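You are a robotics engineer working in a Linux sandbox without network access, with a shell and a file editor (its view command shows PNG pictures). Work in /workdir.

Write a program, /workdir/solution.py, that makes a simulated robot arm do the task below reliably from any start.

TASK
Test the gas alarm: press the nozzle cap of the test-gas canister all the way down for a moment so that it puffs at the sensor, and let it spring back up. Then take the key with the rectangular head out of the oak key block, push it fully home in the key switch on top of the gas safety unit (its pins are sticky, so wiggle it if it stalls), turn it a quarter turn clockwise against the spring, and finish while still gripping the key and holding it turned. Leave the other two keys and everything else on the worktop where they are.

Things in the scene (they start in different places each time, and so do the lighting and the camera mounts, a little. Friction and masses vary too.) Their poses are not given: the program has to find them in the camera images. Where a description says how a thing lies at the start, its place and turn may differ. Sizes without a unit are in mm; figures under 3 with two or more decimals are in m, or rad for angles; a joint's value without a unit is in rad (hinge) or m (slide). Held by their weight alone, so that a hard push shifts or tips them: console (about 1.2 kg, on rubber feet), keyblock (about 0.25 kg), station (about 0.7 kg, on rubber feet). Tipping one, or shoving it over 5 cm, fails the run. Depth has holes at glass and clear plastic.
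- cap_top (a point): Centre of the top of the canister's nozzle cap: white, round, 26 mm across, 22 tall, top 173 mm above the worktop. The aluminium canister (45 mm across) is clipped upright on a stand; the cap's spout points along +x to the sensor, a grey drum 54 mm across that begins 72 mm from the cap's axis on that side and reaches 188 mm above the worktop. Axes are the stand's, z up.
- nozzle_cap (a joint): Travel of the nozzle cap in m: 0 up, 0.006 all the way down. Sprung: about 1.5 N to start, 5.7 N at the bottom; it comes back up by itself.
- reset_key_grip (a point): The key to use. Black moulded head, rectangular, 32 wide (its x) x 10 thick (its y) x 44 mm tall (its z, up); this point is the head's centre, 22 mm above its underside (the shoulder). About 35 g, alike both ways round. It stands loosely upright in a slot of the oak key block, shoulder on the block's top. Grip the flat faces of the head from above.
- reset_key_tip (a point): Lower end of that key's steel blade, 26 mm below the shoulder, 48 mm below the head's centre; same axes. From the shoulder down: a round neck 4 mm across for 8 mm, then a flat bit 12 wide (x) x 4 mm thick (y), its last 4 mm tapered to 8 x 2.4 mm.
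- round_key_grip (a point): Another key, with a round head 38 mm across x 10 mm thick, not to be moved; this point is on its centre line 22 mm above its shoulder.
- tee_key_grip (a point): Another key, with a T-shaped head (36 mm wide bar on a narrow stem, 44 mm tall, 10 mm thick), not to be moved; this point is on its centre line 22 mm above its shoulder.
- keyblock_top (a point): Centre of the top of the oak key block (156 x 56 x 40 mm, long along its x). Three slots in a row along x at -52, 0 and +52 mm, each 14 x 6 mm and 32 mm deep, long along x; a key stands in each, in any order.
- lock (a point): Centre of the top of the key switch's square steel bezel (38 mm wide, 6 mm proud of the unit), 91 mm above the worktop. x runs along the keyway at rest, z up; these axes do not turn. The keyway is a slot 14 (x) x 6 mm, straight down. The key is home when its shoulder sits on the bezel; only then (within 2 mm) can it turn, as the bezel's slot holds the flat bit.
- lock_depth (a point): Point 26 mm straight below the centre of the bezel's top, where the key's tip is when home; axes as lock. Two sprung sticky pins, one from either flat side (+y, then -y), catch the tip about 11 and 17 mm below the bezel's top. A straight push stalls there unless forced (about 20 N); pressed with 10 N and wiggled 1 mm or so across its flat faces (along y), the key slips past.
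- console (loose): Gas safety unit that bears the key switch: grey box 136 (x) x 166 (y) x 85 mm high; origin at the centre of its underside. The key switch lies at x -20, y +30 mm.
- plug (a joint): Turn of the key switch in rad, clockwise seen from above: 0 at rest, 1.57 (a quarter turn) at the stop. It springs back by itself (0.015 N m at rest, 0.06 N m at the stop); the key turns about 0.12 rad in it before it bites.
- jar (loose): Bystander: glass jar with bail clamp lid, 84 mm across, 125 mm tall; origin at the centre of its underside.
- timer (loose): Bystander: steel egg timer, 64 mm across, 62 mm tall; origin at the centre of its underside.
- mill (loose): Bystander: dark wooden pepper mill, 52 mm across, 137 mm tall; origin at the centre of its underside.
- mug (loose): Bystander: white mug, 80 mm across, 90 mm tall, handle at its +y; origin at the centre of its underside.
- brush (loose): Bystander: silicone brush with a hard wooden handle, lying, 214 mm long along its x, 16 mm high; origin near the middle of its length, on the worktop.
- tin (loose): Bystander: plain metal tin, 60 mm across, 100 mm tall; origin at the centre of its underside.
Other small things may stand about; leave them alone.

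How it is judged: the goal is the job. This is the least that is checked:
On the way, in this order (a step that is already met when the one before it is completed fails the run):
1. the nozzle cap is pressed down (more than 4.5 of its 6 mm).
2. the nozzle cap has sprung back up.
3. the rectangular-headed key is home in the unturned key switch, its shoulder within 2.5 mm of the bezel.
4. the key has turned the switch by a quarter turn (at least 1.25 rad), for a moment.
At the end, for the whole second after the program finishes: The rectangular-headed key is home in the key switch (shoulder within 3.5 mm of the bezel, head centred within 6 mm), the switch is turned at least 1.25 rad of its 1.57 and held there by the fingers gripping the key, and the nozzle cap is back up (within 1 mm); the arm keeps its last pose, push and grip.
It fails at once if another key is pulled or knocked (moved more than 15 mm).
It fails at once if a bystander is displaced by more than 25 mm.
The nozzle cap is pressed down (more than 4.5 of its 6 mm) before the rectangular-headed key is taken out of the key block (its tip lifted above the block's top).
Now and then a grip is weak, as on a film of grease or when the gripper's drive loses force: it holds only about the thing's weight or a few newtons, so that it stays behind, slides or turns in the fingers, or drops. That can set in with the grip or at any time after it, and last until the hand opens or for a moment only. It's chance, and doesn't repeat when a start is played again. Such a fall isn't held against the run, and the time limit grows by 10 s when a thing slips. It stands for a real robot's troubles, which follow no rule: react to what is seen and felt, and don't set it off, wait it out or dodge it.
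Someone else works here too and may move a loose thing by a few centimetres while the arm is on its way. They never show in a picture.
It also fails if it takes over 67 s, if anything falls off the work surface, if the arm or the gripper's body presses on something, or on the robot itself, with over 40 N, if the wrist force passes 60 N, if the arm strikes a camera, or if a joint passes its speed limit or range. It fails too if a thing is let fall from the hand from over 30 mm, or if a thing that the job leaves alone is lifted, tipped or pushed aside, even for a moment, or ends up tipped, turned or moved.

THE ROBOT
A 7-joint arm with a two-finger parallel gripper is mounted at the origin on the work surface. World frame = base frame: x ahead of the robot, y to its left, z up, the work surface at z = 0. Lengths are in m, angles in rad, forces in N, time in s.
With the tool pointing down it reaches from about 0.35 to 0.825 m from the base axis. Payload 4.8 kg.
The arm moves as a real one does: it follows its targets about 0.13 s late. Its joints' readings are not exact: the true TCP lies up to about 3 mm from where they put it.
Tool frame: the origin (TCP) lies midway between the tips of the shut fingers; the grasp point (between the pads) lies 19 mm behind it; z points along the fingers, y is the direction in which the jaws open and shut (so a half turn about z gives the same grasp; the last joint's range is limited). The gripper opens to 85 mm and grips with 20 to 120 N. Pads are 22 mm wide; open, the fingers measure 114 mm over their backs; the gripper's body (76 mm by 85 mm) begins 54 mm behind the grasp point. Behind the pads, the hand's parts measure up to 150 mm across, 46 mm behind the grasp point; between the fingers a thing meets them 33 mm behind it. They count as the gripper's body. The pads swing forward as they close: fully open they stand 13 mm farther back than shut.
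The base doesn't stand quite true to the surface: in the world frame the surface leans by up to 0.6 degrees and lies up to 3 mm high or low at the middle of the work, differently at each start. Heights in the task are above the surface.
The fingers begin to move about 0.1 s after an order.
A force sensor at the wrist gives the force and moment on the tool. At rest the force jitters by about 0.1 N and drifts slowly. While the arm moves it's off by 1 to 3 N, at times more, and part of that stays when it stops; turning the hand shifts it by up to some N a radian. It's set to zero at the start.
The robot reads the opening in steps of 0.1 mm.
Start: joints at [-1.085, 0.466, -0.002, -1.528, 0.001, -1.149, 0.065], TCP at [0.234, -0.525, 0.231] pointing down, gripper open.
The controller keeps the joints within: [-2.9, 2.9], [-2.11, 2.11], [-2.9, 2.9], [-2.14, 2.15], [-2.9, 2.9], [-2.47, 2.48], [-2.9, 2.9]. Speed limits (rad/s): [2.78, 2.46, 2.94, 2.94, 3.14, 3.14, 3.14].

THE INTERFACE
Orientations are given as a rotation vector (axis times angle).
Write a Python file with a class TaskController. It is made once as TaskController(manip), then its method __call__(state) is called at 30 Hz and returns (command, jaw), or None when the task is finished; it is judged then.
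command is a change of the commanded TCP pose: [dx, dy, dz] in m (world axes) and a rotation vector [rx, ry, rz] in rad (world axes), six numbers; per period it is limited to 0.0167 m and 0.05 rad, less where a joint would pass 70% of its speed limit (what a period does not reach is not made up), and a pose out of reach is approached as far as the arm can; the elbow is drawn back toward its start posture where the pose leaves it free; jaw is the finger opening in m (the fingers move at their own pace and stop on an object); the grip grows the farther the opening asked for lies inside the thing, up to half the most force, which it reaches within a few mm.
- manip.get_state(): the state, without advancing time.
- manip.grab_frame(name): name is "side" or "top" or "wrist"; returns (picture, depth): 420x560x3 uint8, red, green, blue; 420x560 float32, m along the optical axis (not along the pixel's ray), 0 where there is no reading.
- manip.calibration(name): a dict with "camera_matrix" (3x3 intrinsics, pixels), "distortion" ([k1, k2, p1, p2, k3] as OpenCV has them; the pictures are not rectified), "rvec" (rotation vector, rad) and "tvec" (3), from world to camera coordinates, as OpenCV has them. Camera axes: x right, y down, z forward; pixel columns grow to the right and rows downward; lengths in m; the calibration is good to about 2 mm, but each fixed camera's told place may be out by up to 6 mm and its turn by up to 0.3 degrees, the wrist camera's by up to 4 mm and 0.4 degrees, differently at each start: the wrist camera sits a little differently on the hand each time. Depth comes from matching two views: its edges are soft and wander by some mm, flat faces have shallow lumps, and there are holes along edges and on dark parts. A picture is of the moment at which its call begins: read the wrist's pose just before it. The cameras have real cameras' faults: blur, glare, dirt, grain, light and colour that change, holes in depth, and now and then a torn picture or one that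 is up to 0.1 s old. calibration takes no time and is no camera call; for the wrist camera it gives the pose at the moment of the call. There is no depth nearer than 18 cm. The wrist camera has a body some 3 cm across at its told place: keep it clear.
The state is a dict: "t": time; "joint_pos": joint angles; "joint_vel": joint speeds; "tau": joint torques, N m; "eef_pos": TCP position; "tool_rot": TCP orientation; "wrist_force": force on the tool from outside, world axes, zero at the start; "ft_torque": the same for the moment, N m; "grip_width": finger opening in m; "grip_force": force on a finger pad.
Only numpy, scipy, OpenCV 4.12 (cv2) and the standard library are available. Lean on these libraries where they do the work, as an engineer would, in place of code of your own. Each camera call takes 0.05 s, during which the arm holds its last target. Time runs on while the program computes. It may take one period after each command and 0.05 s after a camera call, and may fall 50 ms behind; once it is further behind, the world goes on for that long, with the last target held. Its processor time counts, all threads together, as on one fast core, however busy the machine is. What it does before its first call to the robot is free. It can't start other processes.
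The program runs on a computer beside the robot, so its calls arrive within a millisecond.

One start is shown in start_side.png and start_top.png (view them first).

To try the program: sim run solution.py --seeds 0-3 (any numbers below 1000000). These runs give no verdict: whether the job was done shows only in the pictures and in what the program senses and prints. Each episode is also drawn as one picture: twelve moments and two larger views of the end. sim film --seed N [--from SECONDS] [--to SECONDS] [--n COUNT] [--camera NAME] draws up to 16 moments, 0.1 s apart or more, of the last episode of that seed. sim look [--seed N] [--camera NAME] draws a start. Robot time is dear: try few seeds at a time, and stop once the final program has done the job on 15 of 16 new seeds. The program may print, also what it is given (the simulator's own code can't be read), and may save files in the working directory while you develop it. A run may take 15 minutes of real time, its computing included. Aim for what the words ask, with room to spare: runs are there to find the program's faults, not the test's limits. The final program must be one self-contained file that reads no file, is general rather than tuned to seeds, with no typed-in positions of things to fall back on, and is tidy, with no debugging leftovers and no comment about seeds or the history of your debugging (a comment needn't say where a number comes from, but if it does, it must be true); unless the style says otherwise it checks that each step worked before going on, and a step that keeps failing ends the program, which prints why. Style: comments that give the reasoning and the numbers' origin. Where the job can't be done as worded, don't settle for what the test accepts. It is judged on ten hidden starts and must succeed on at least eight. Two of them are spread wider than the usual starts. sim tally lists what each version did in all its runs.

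View /workdir/start_side.png

View /workdir/start_top.png

```bash
cd /workdir; ls -la; sim --help; sim run --help; sim look --help; sim film --help; nproc; python3 -V
```

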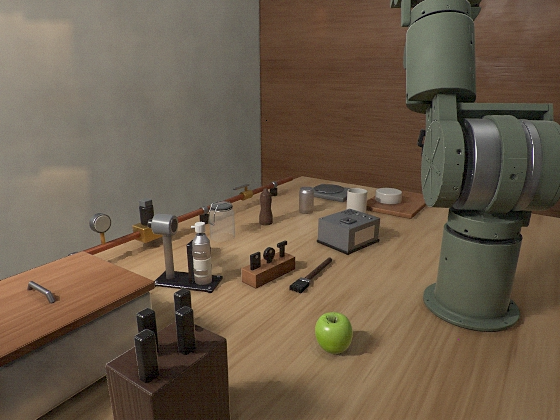

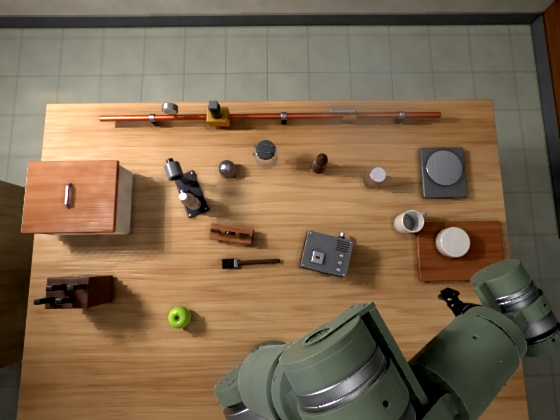

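```text
total 664
drwxr-xr-x  3 agent agent   4096 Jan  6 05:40 .
drwxr-xr-x 23 root  root    4096 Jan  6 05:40 ..
drwxr-xr-x  2 agent agent   4096 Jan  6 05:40 pics
-rw-r--r--  1 agent agent 392036 Jan  1  1970 start_side.png
-rw-r--r--  1 agent agent 273014 Jan  1  1970 start_top.png
usage: sim [-h] {run,look,film,tally} ...

positional arguments:
  {run,look,film,tally}

options:
  -h, --help            show this help message and exit
usage: sim run [-h] [--seeds SEEDS] [--film] program

positional arguments:
  program

options:
  -h, --help     show this help message and exit
  --seeds SEEDS
  --film
usage: sim look [-h] [--seed SEED] [--camera CAMERA]

options:
  -h, --help       show this help message and exit
  --seed SEED
  --camera CAMERA
usage: sim film [-h] [--seed SEED] [--from START] [--to STOP] [--n N]
                [--camera CAMERA]

options:
  -h, --help       show this help message and exit
  --seed SEED
  --from START
  --to STOP
  --n N
  --camera CAMERA
4
Python 3.13.15
```

```bash
cd /workdir; mkdir -p dev data; cat > dev/probe.py <<'E'
import numpy as np, cv2, pickle, time, os
class TaskController:
    def __init__(s,m):
        s.m=m; s.n=0
    def __call__(s,st):
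        d={'st':st}
        for c in ('side','top','wrist'):
            d[c]=(s.m.calibration(c),)+tuple(s.m.grab_frame(c))
            print(c,d[c][0])
        print(st)
        k=len([f for f in os.listdir('/workdir/data') if f.startswith('p')])
        pickle.dump(d,open(f'/workdir/data/p{k}.pkl','wb'))
        return None
E
sim run dev/probe.py --seeds 0-5; ls data pics; python3 -c "import cv2,scipy,matplotlib"
```

```text
seed 0: ran (1.45 s)
  peaks (forces smoothed over 0.04 s; joint_speed as a share of its limit): {'wrist_N': 0.02, 'joint_speed': 0.0}
  printed:
    side {'camera_matrix': array([[403.4275    ,   0.        , 281.775     ],
           [  0.        , 403.29916667, 209.22583333],
           [  0.        ,   0.        ,   1.        ]]), 'distortion': array([ 7.630e-03, -4.988e-02, -9.000e-05, -4.700e-04,  3.309e-02]), 'rvec': array([ 0.66319678, -2.2057295 ,  1.62181879]), 'tvec': array([0.45436084, 0.22311037, 0.97914354])}
    top {'camera_matrix': array([[341.50375,   0.     , 284.65375],
           [  0.     , 341.0225 , 210.17375],
           [  0.     ,   0.     ,   1.     ]]), 'distortion': array([-0.05142,  0.05872, -0.00047,  0.00085, -0.01933]), 'rvec': array([ 2.12555882, -2.14181701,  0.17349008]), 'tvec': array([-0.03690828,  0.58046185,  1.17177603])}
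    wrist {'camera_matrix': array([[343.595  ,   0.     , 280.73375],
           [  0.     , 342.7375 , 212.83375],
           [  0.     ,   0.     ,   1.     ]]), 'distortion': array([-0.05195,  0.05697,  0.00021,  0.00051, -0.01827]), 'rvec': array([-0.63839514,  2.98970639,  0.41013174]), 'tvec': array([-0.00486485,  0.51827719,  0.53320899])}
    {'t': 0.0, 'joint_pos': array([-1.08459822e+00,  4.66218112e-01, -1.52347609e-03, -1.52819141e+00,
            8.60907306e-04, -1.14870644e+00,  6.46036976e-02]), 'joint_vel': array([-1.08479643e-03, -4.28205171e-04, -8.03459737e-04,  4.23384102e-05,
            3.51447579e-04,  1.68765941e-03,  4.25958767e-04]), 'tau': array([-3.39405022e-01, -9.65098137e+01, -4.58100317e+00,  3.81842624e+01,
           -1.20993013e+00,  1.72917815e-02,  5.87856652e-02]), 'eef_pos': array([ 0.23421923, -0.52460228,  0.23059481]), 'tool_rot': array([-2.63495123e+00,  1.70921239e+00,  2.00918189e-03]), 'wrist_force': array([0., 0., 0.]), 'ft_torque': array([-0.00275461, -0.00178178, -0.00414337]), 'grip_force': 0.0, 'grip_width': 0.085384}
seed 1: ran (1.45 s)
  peaks (forces smoothed over 0.04 s; joint_speed as a share of its limit): {'wrist_N': 0.03, 'joint_speed': 0.0}
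  printed:
    side {'camera_matrix': array([[403.4275    ,   0.        , 281.775     ],
           [  0.        , 403.29916667, 209.22583333],
           [  0.        ,   0.        ,   1.        ]]), 'distortion': array([ 7.630e-03, -4.988e-02, -9.000e-05, -4.700e-04,  3.309e-02]), 'rvec': array([ 0.62250595, -2.21634288,  1.60342884]), 'tvec': array([0.46726489, 0.20757808, 0.99900618])}
    top {'camera_matrix': array([[341.50375,   0.     , 284.65375],
           [  0.     , 341.0225 , 210.17375],
           [  0.     ,   0.     ,   1.     ]]), 'distortion': array([-0.05142,  0.05872, -0.00047,  0.00085, -0.01933]), 'rvec': array([ 2.11234669, -2.15548712,  0.17542351]), 'tvec': array([-0.01426426,  0.57731899,  1.1921905 ])}
    wrist {'camera_matrix': array([[343.595  ,   0.     , 280.73375],
           [  0.     , 342.7375 , 212.83375],
           [  0.     ,   0.     ,   1.     ]]), 'distortion': array([-0.05195,  0.05697,  0.00021,  0.00051, -0.01827]), 'rvec': array([-0.63837124,  2.98970986,  0.41013082]), 'tvec': array([-0.00487019,  0.51827625,  0.53321152])}
    {'t': 0.0, 'joint_pos': array([-1.08460723e+00,  4.66221708e-01, -1.53177903e-03, -1.52819311e+00,
            8.59729683e-04, -1.14869923e+00,  6.45990458e-02]), 'joint_vel': array([-9.46905060e-04, -1.36382066e-04,  1.15505211e-03,  1.20512571e-03,
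            7.52822234e-04,  6.88171691e-05,  4.83188582e-04]), 'tau': array([ 4.47442366e-01, -9.66104619e+01, -4.25064576e+00,  2.74194203e+01,
           -1.12204585e+00,  3.92469421e-02,  5.77823395e-02]), 'eef_pos': array([ 0.23421012, -0.52460699,  0.23059274]), 'tool_rot': array([-2.63494588e+00,  1.70923007e+00,  2.01022861e-03]), 'wrist_force': array([0., 0., 0.]), 'ft_torque': array([ 0.00408872, -0.00935479,  0.00276771]), 'grip_force': 0.0, 'grip_width': 0.085384}
seed 2: ran (1.45 s)
  peaks (forces smoothed over 0.04 s; joint_speed as a share of its limit): {'wrist_N': 0.02, 'joint_speed': 0.0}
  printed:
    side {'camera_matrix': array([[403.4275    ,   0.        , 281.775     ],
           [  0.        , 403.29916667, 209.22583333],
           [  0.        ,   0.        ,   1.        ]]), 'distortion': array([ 7.630e-03, -4.988e-02, -9.000e-05, -4.700e-04,  3.309e-02]), 'rvec': array([ 0.65113059, -2.21951425,  1.59533738]), 'tvec': array([0.46552112, 0.22527034, 1.00845646])}
    top {'camera_matrix': array([[341.50375,   0.     , 284.65375],
           [  0.     , 341.0225 , 210.17375],
           [  0.     ,   0.     ,   1.     ]]), 'distortion': array([-0.05142,  0.05872, -0.00047,  0.00085, -0.01933]), 'rvec': array([ 2.1578645 , -2.12330185,  0.20435908]), 'tvec': array([-0.05021451,  0.58184602,  1.19168171])}
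    wrist {'camera_matrix': array([[343.595  ,   0.     , 280.73375],
           [  0.     , 342.7375 , 212.83375],
           [  0.     ,   0.     ,   1.     ]]), 'distortion': array([-0.05195,  0.05697,  0.00021,  0.00051, -0.01827]), 'rvec': array([-0.63840086,  2.98970539,  0.41013178]), 'tvec': array([-0.00487129,  0.51827375,  0.5332142 ])}
    {'t': 0.0, 'joint_pos': array([-1.08458969e+00,  4.66220303e-01, -1.52418303e-03, -1.52819177e+00,
            8.59229869e-04, -1.14869798e+00,  6.46004391e-02]), 'joint_vel': array([ 0.00065461,  0.00037446,  0.00084336, -0.0013398 ,  0.00059921,
            0.00058864,  0.00019834]), 'tau': array([-5.23103626e-01, -9.64742936e+01, -4.71853540e+00,  2.73736870e+01,
           -1.19972239e+00,  2.58205750e-02, -1.02222585e-02]), 'eef_pos': array([ 0.23422406, -0.52460303,  0.23059356]), 'tool_rot': array([-2.63496515e+00,  1.70919924e+00,  2.00251072e-03]), 'wrist_force': array([0., 0., 0.]), 'ft_torque': array([ 0.00102973,  0.00537216, -0.00292588]), 'grip_force': 0.0, 'grip_width': 0.085384}
seed 3: ran (1.45 s)
  peaks (forces smoothed over 0.04 s; joint_speed as a share of its limit): {'wrist_N': 0.04, 'joint_speed': 0.0}
  printed:
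    side {'camera_matrix': array([[403.4275    ,   0.        , 281.775     ],
           [  0.        , 403.29916667, 209.22583333],
           [  0.        ,   0.        ,   1.        ]]), 'distortion': array([ 7.630e-03, -4.988e-02, -9.000e-05, -4.700e-04,  3.309e-02]), 'rvec': array([ 0.63132279, -2.18015321,  1.65022965]), 'tvec': array([0.44312015, 0.22425293, 1.00475374])}
    top {'camera_matrix': array([[341.50375,   0.     , 284.65375],
           [  0.     , 341.0225 , 210.17375],
           [  0.     ,   0.     ,   1.     ]]), 'distortion': array([-0.05142,  0.05872, -0.00047,  0.00085, -0.01933]), 'rvec': array([ 2.16264343, -2.11436362,  0.14774541]), 'tvec': array([-0.02681695,  0.55775229,  1.20239852])}
    wrist {'camera_matrix': array([[343.595  ,   0.     , 280.73375],
           [  0.     , 342.7375 , 212.83375],
           [  0.     ,   0.     ,   1.     ]]), 'distortion': array([-0.05195,  0.05697,  0.00021,  0.00051, -0.01827]), 'rvec': array([-0.6384109 ,  2.98970362,  0.41013477]), 'tvec': array([-0.00486537,  0.51827682,  0.53320914])}
    {'t': 0.0, 'joint_pos': array([-1.08458884e+00,  4.66225340e-01, -1.52285147e-03, -1.52818933e+00,
            8.65714390e-04, -1.14869949e+00,  6.46013093e-02]), 'joint_vel': array([ 1.37973531e-04,  6.99390682e-04, -3.80290307e-04, -6.73271379e-04,
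            4.21763983e-05, -6.24351007e-04, -1.68353092e-04]), 'tau': array([-6.86902375e-01, -9.71921946e+01, -4.91823489e+00,  2.71996565e+01,
           -1.21358775e+00,  3.49662033e-02,  7.10779957e-02]), 'eef_pos': array([ 0.23422716, -0.52460161,  0.2305911 ]), 'tool_rot': array([-2.63495743e+00,  1.70919702e+00,  2.00314751e-03]), 'wrist_force': array([0., 0., 0.]), 'ft_torque': array([-0.00272122, -0.00378298, -0.00578484]), 'grip_force': 0.0, 'grip_width': 0.085384}
seed 4: ran (1.45 s)
  peaks (forces smoothed over 0.04 s; joint_speed as a share of its limit): {'wrist_N': 0.05, 'joint_speed': 0.0}
  printed:
    side {'camera_matrix': array([[403.4275    ,   0.        , 281.775     ],
           [  0.        , 403.29916667, 209.22583333],
           [  0.        ,   0.        ,   1.        ]]), 'distortion': array([ 7.630e-03, -4.988e-02, -9.000e-05, -4.700e-04,  3.309e-02]), 'rvec': array([ 0.63586236, -2.23998853,  1.61575996]), 'tvec': array([0.44219085, 0.23032101, 0.98599125])}
    top {'camera_matrix': array([[341.50375,   0.     , 284.65375],
           [  0.     , 341.0225 , 210.17375],
           [  0.     ,   0.     ,   1.     ]]), 'distortion': array([-0.05142,  0.05872, -0.00047,  0.00085, -0.01933]), 'rvec': array([ 2.1381434 , -2.11528327,  0.1674728 ]), 'tvec': array([-0.02681176,  0.58059805,  1.19654878])}
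    wrist {'camera_matrix': array([[343.595  ,   0.     , 280.73375],
           [  0.     , 342.7375 , 212.83375],
           [  0.     ,   0.     ,   1.     ]]), 'distortion': array([-0.05195,  0.05697,  0.00021,  0.00051, -0.01827]), 'rvec': array([-0.63837494,  2.98970907,  0.41013178]), 'tvec': array([-0.00487019,  0.51827758,  0.53321159])}
    {'t': 0.0, 'joint_pos': array([-1.08460543e+00,  4.66223370e-01, -1.52947088e-03, -1.52818854e+00,
            8.60712066e-04, -1.14870020e+00,  6.45960644e-02]), 'joint_vel': array([-2.76690719e-04, -5.95741610e-04, -8.18233975e-04,  6.62910500e-04,
            4.49792857e-04, -8.27895496e-04,  3.43745856e-05]), 'tau': array([ 3.93335463e-01, -9.69439251e+01, -4.40771011e+00,  3.81133608e+01,
           -1.19531736e+00,  9.56784100e-02, -2.56868448e-02]), 'eef_pos': array([ 0.23421352, -0.52460771,  0.23059325]), 'tool_rot': array([-2.63495077e+00,  1.70922117e+00,  2.00609472e-03]), 'wrist_force': array([0., 0., 0.]), 'ft_torque': array([ 0.01074486, -0.00771741,  0.01153875]), 'grip_force': 0.0, 'grip_width': 0.085384}
seed 5: ran (1.45 s)
  peaks (forces smoothed over 0.04 s; joint_speed as a share of its limit): {'wrist_N': 0.03, 'joint_speed': 0.0}
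  printed:
    side {'camera_matrix': array([[403.4275    ,   0.        , 281.775     ],
           [  0.        , 403.29916667, 209.22583333],
           [  0.        ,   0.        ,   1.        ]]), 'distortion': array([ 7.630e-03, -4.988e-02, -9.000e-05, -4.700e-04,  3.309e-02]), 'rvec': array([ 0.6069903 , -2.19724504,  1.60248902]), 'tvec': array([0.45806498, 0.22070615, 0.99894135])}
    top {'camera_matrix': array([[341.50375,   0.     , 284.65375],
           [  0.     , 341.0225 , 210.17375],
           [  0.     ,   0.     ,   1.     ]]), 'distortion': array([-0.05142,  0.05872, -0.00047,  0.00085, -0.01933]), 'rvec': array([ 2.12511239, -2.15813153,  0.18301873]), 'tvec': array([-0.03004502,  0.56956825,  1.18362917])}
    wrist {'camera_matrix': array([[343.595  ,   0.     , 280.73375],
           [  0.     , 342.7375 , 212.83375],
           [  0.     ,   0.     ,   1.     ]]), 'distortion': array([-0.05195,  0.05697,  0.00021,  0.00051, -0.01827]), 'rvec': array([-0.63839925,  2.98970556,  0.41013095]), 'tvec': array([-0.00486949,  0.51827355,  0.53321282])}
    {'t': 0.0, 'joint_pos': array([-1.08459212e+00,  4.66215866e-01, -1.52628086e-03, -1.52819652e+00,
            8.62792230e-04, -1.14870468e+00,  6.45953423e-02]), 'joint_vel': array([-0.00055428, -0.000992  ,  0.00028127, -0.00013975,  0.00029469,
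           -0.00119275, -0.00058147]), 'tau': array([-4.56534249e-01, -9.62994610e+01, -4.59840707e+00,  3.81526738e+01,
           -1.24018670e+00,  1.76745992e-02,  8.47543689e-02]), 'eef_pos': array([ 0.23422054, -0.52459933,  0.2305943 ]), 'tool_rot': array([-2.63495999e+00,  1.70919716e+00,  2.01033573e-03]), 'wrist_force': array([0., 0., 0.]), 'ft_torque': array([-0.00090806,  0.0024306 ,  0.00389628]), 'grip_force': 0.0, 'grip_width': 0.085384}
6 run
data:
p0.pkl
p1.pkl
p2.pkl
p3.pkl
p4.pkl
p5.pkl

pics:
Traceback (most recent call last):
  File "<string>", line 1, in <module>
    import cv2,scipy,matplotlib
ModuleNotFoundError: No module named 'matplotlib'
```

```bash
cd /workdir; cat > dev/v1.py <<'E'
import numpy as np, cv2, pickle
from scipy.spatial.transform import Rotation as R
np.set_printoptions(precision=4,suppress=True)
ims=[];hs=[]
for k in range(6):
    d=pickle.load(open(f'data/p{k}.pkl','rb'))
    c,im,dep=d['top']
    Rc=R.from_rotvec(c['rvec']).as_matrix(); 
    uv=np.mgrid[0:420,0:560][::-1].reshape(2,-1).T.astype(np.float32)
    n=cv2.undistortPoints(uv[:,None],c['camera_matrix'],c['distortion'])[:,0]
    P=(np.c_[n,np.ones(len(n))]*dep.reshape(-1,1)-c['tvec'])@Rc
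    z=P[:,2].reshape(420,560)
    h=cv2.applyColorMap(np.clip((z+.02)/.22*255,0,255).astype(np.uint8),cv2.COLORMAP_TURBO);h[dep==0]=0
    ims.append(cv2.resize(im[100:320,120:450,::-1],None,fx=2,fy=2,interpolation=cv2.INTER_CUBIC));hs.append(cv2.resize(h[100:320,120:450],None,fx=2,fy=2,interpolation=cv2.INTER_NEAREST))
for n in ('side','top','wrist'):
    c=d[n][0];Rc=R.from_rotvec(c['rvec']).as_matrix();print(n,-Rc.T@c['tvec'],Rc)
Rt=R.from_rotvec(d['st']['tool_rot']).as_matrix()
print(Rt, Rt.T@(-Rc.T@c['tvec']-d['st']['eef_pos']),Rt.T@Rc.T)
cv2.imwrite('pics/a.png',np.vstack([np.hstack(ims[:3]),np.hstack(ims[3:])]))
cv2.imwrite('pics/b.png',np.vstack([np.hstack(hs[:3]),np.hstack(hs[3:])]))
dep=d['wrist'][2]
cv2.imwrite('pics/c.png',np.hstack([d['wrist'][1][...,::-1],cv2.applyColorMap((dep*500).clip(0,255).astype(np.uint8),cv2.COLORMAP_TURBO)]))
E
python3 dev/v1.py
```

View /workdir/pics/a.png

View /workdir/pics/b.png

View /workdir/pics/c.png

```text
side [-0.0641  0.9687  0.5275] [[-0.8548 -0.5188  0.0107]
 [-0.1738  0.2669 -0.9479]
 [ 0.489  -0.8121 -0.3183]]
top [ 0.3702 -0.0377  1.2771] [[ 0.0118 -0.9999 -0.0119]
 [-0.9855 -0.0096 -0.1692]
 [ 0.1691  0.0137 -0.9855]]
wrist [ 0.2582 -0.5886  0.3739] [[-0.9128 -0.4085  0.0003]
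 [-0.3933  0.8791  0.2694]
 [-0.1103  0.2457 -0.963 ]]
[[ 0.4077 -0.9131 -0.0006]
 [-0.9131 -0.4077  0.0014]
 [-0.0015  0.     -1.    ]] [ 0.068   0.0042 -0.1434] [[ 0.0009 -0.9634 -0.2679]
 [ 1.      0.0007  0.0005]
 [-0.0003 -0.2679  0.9634]]
```

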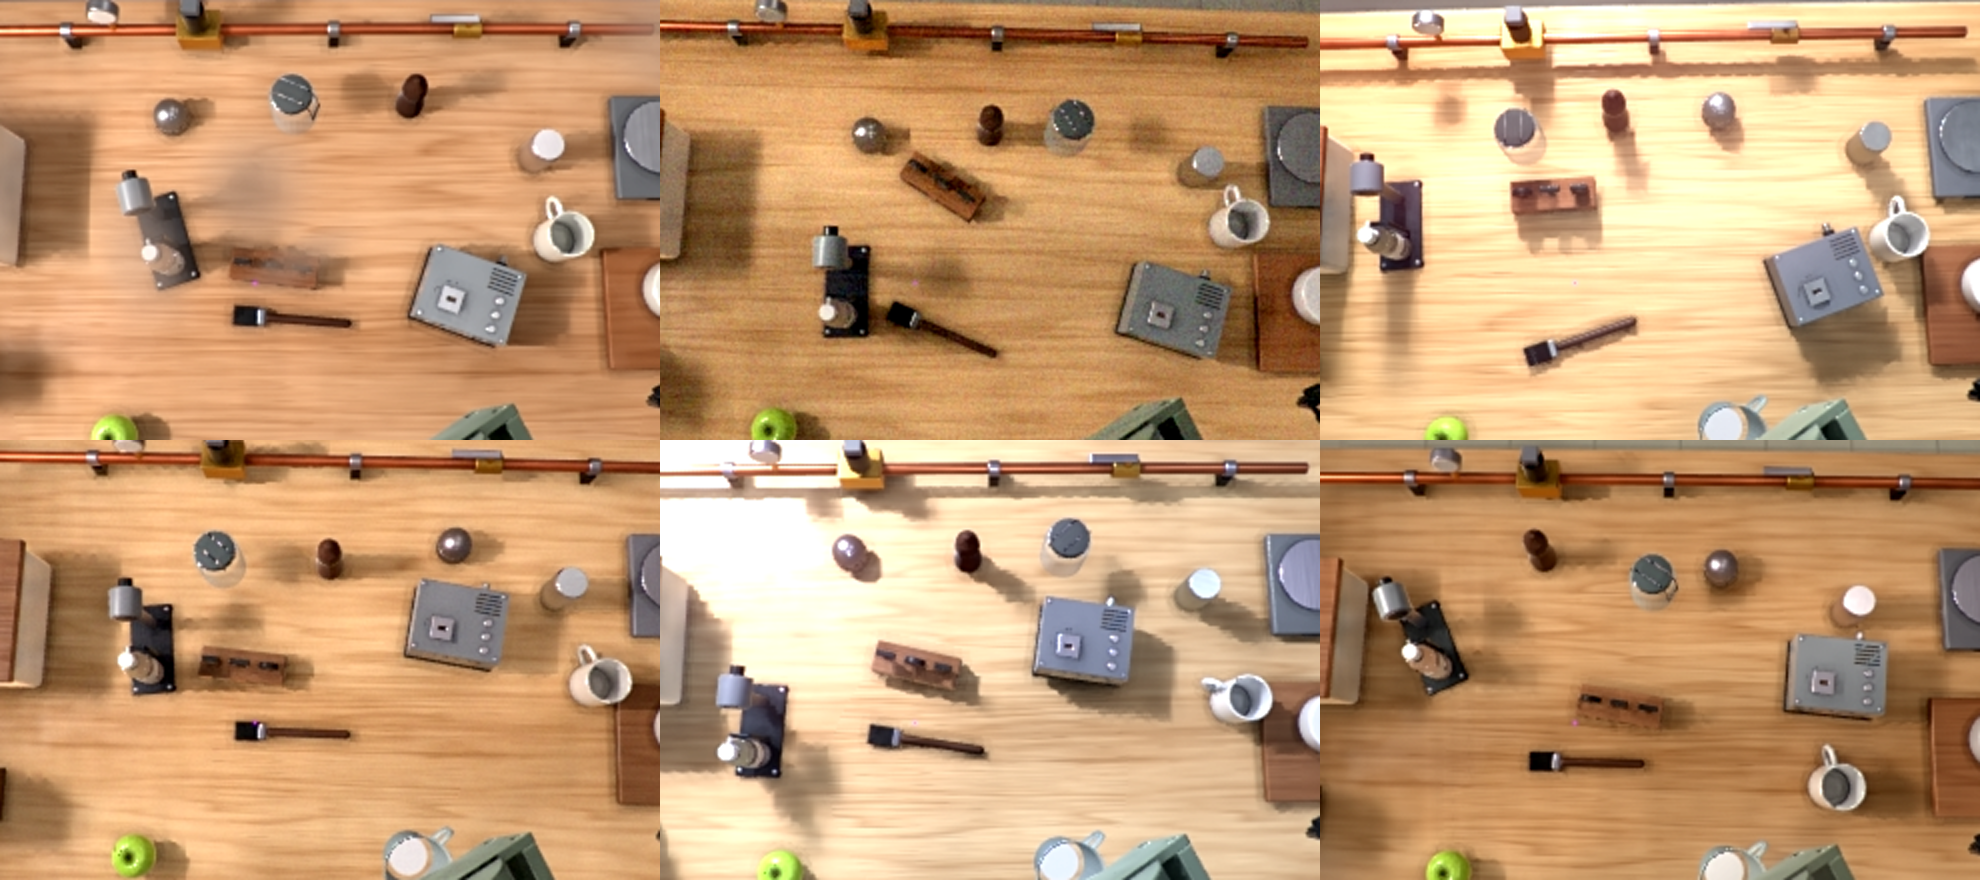

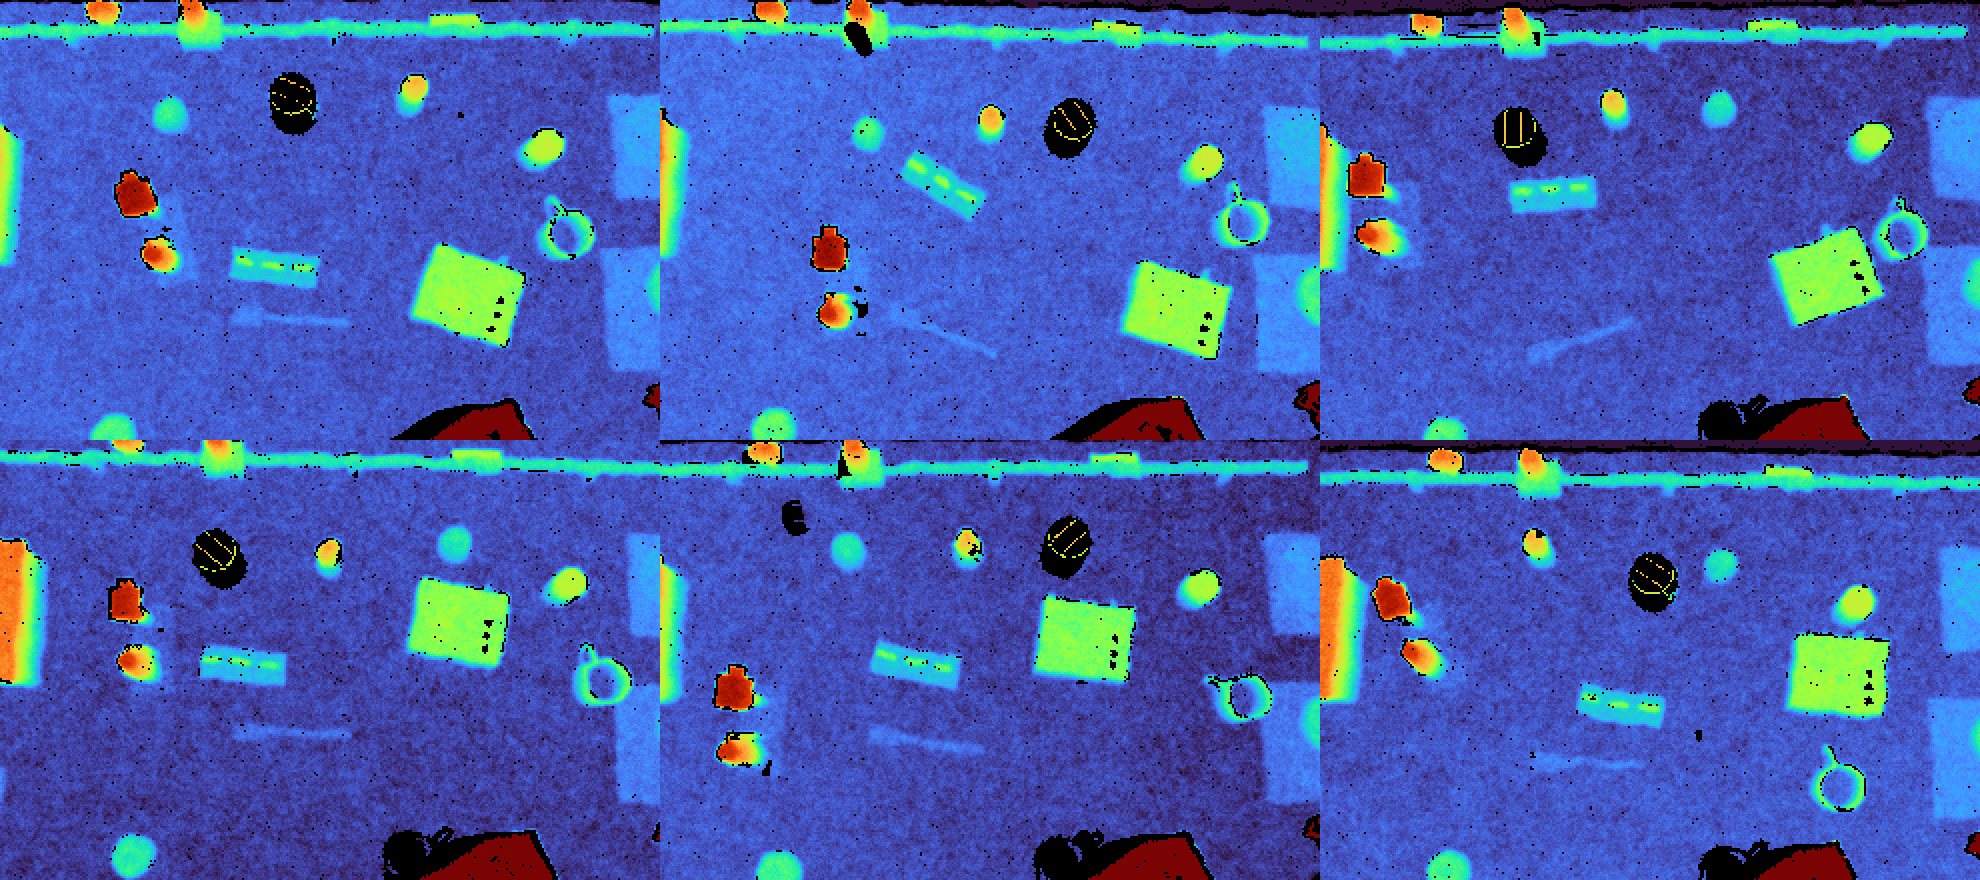

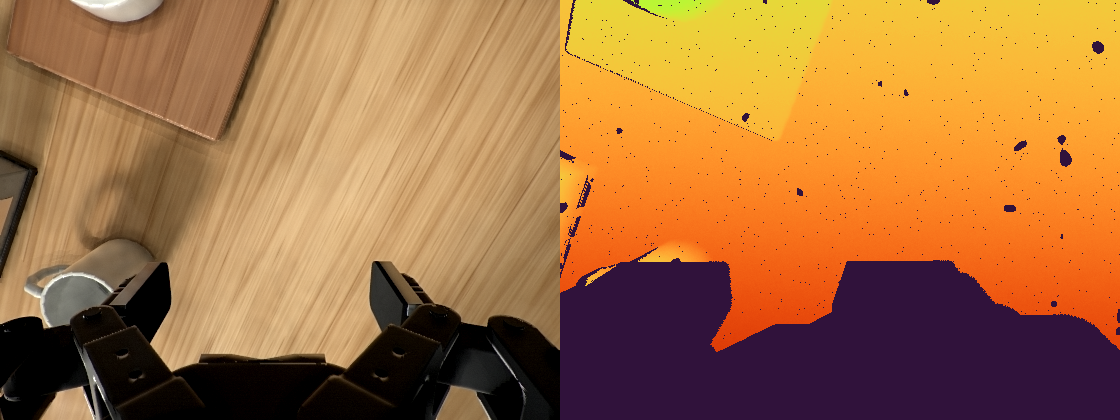

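```bash
cd /workdir; cat > dev/base.py <<'E'
import numpy as np, cv2
from scipy.spatial.transform import Rotation
DT=1/30
UP=np.array([0,0,1.])
def rot(v): return Rotation.from_rotvec(v).as_matrix()
def rotvec(R): return Rotation.from_matrix(R).as_rotvec()
def heading(a): return np.array([np.cos(a),np.sin(a),0.])
def down(yaw): return rot(yaw*UP)@np.diag([1.,-1,-1])
def nearest(a,ref,period): return ref+(a-ref+period/2)%period-period/2
class View:
    def __init__(s,c,im,dep):
        s.K=c['camera_matrix'];s.dist=c['distortion'];s.R=rot(c['rvec']).T;s.p=-s.R@c['tvec'];s.im=im;s.dep=dep
    def rays(s,uv):
        n=cv2.undistortPoints(np.asarray(uv,np.float64).reshape(-1,1,2),s.K,s.dist)[:,0]
        return np.c_[n,np.ones(len(n))]@s.R.T
    def cloud(s,step=1):
        v,u=np.nonzero(s.dep[::step,::step]);v*=step;u*=step
        return s.p+s.rays(np.c_[u,v])*s.dep[v,u][:,None]
def level(P):
    c=np.array([0,0,0.]);A=np.c_[P[:,:2],np.ones(len(P))]
    for tol in (.025,.012,.006):
        m=abs(P[:,2]-A@c)<tol
        c=np.linalg.lstsq(A[m],P[m,2],rcond=None)[0]
    return c
CELL=.004;ORG=np.array([.2,-.6]);SH=(175,300)
def hmap(P):
    ij=np.round((P[:,:2]-ORG)/CELL).astype(int)
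    m=(ij>=0).all(1)&(ij<SH).all(1)
    H=np.full(SH,-1,np.float32);np.maximum.at(H,tuple(ij[m].T),P[m,2])
    return np.where(H<-.5,cv2.dilate(H,np.ones((2,2))),H)
def match(H,parts,yaws,r=.13):
    n=int(r/CELL);g=np.mgrid[-n:n+1,-n:n+1]*CELL
    best=(-9,)
    layers=[((H>lo)&(H<hi)).astype(np.float32) for _,lo,hi,_ in parts]
    for a in yaws:
        x=g[0]*np.cos(a)+g[1]*np.sin(a);y=-g[0]*np.sin(a)+g[1]*np.cos(a)
        S=0
        for L,(f,_,_,w) in zip(layers,parts):
            k=f(x,y).astype(np.float32);S=S+w*cv2.filter2D(L,-1,k/k.sum(),borderType=cv2.BORDER_CONSTANT)
        i=np.unravel_index(S.argmax(),S.shape)
        if S[i]>best[0]:best=(S[i],ORG+np.array(i)*CELL,a)
    return best
def box(a,b,cx=0): return lambda x,y:(abs(x-cx)<a/2)&(abs(y)<b/2)
def rim(a,b,cx=0,w=.012,gap=.012): return lambda x,y:box(a+gap+2*w,b+gap+2*w,cx)(x,y)&~box(a+gap,b+gap,cx)(x,y)
def coarse(v):
    P=v.cloud();P=P[(P[:,0]>.2)&(P[:,0]<.9)&(abs(P[:,1])<.6)]
    c=level(P[::7]);P[:,2]-=P[:,:2]@c[:2]+c[2]
    H=hmap(P)
    ya=np.radians(np.arange(0,180,6))
    con=match(H,[(box(.136,.166),.07,.102,1),(rim(.136,.166),.06,1,-1)],ya)
    blk=match(H,[(box(.156,.056),.028,.095,1),(rim(.156,.056),.025,1,-1)],ya)
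    cap=match(H,[(box(.02,.02),.155,.19,.5),(box(.04,.04,.095),.165,.2,.5),(rim(.04,.04),.15,1,-.5),(rim(.07,.06,.1),.15,1,-.5)],np.radians(np.arange(0,360,10)),.16)
    return con,blk,cap
E
cat > dev/t1.py <<'E'
import sys,pickle,time;sys.path.insert(0,'dev')
from base import *
np.set_printoptions(precision=3,suppress=True)
ims=[]
for k in range(6):
    d=pickle.load(open(f'data/p{k}.pkl','rb'))
    t=time.process_time();r=coarse(View(*d['top']));print([(round(float(a),2),b,round(np.degrees(c))) for a,b,c in r],time.process_time()-t)
    im=d['wrist'][1][230:370,100:460,::-1]
    ims.append(cv2.resize((255*(im/255.)**.6).astype(np.uint8),None,fx=2.5,fy=2.5,interpolation=cv2.INTER_CUBIC))
cv2.imwrite('pics/a.png',np.vstack([np.hstack(ims[i:i+2]) for i in (0,2,4)]))
E
python3 dev/t1.py
```

View /workdir/pics/a.png

```text
[(0.94, array([ 0.448, -0.28 ]), 162), (0.93, array([0.5 , 0.06]), 84), (0.95, array([0.512, 0.248]), 20)] 1.2707109060000001
[(0.76, array([ 0.432, -0.372]), 168), (0.97, array([0.652, 0.048]), 60), (0.99, array([0.408, 0.22 ]), 0)] 1.3983531180000002
[(0.91, array([ 0.472, -0.336]), 18), (0.95, array([0.636, 0.156]), 96), (0.95, array([0.548, 0.444]), 0)] 1.180171304
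[(0.94, array([ 0.632, -0.244]), 168), (0.98, array([0.552, 0.148]), 84), (1.0, array([0.532, 0.324]), 0)] 1.3663318909999997
[(0.93, array([ 0.604, -0.208]), 168), (0.98, array([0.568, 0.1  ]), 78), (0.99, array([0.408, 0.384]), 0)] 1.5880315569999999
[(0.94, array([ 0.56, -0.36]), 174), (0.93, array([0.5  , 0.032]), 84), (0.97, array([0.576, 0.384]), 20)] 1.4968522039999987
```

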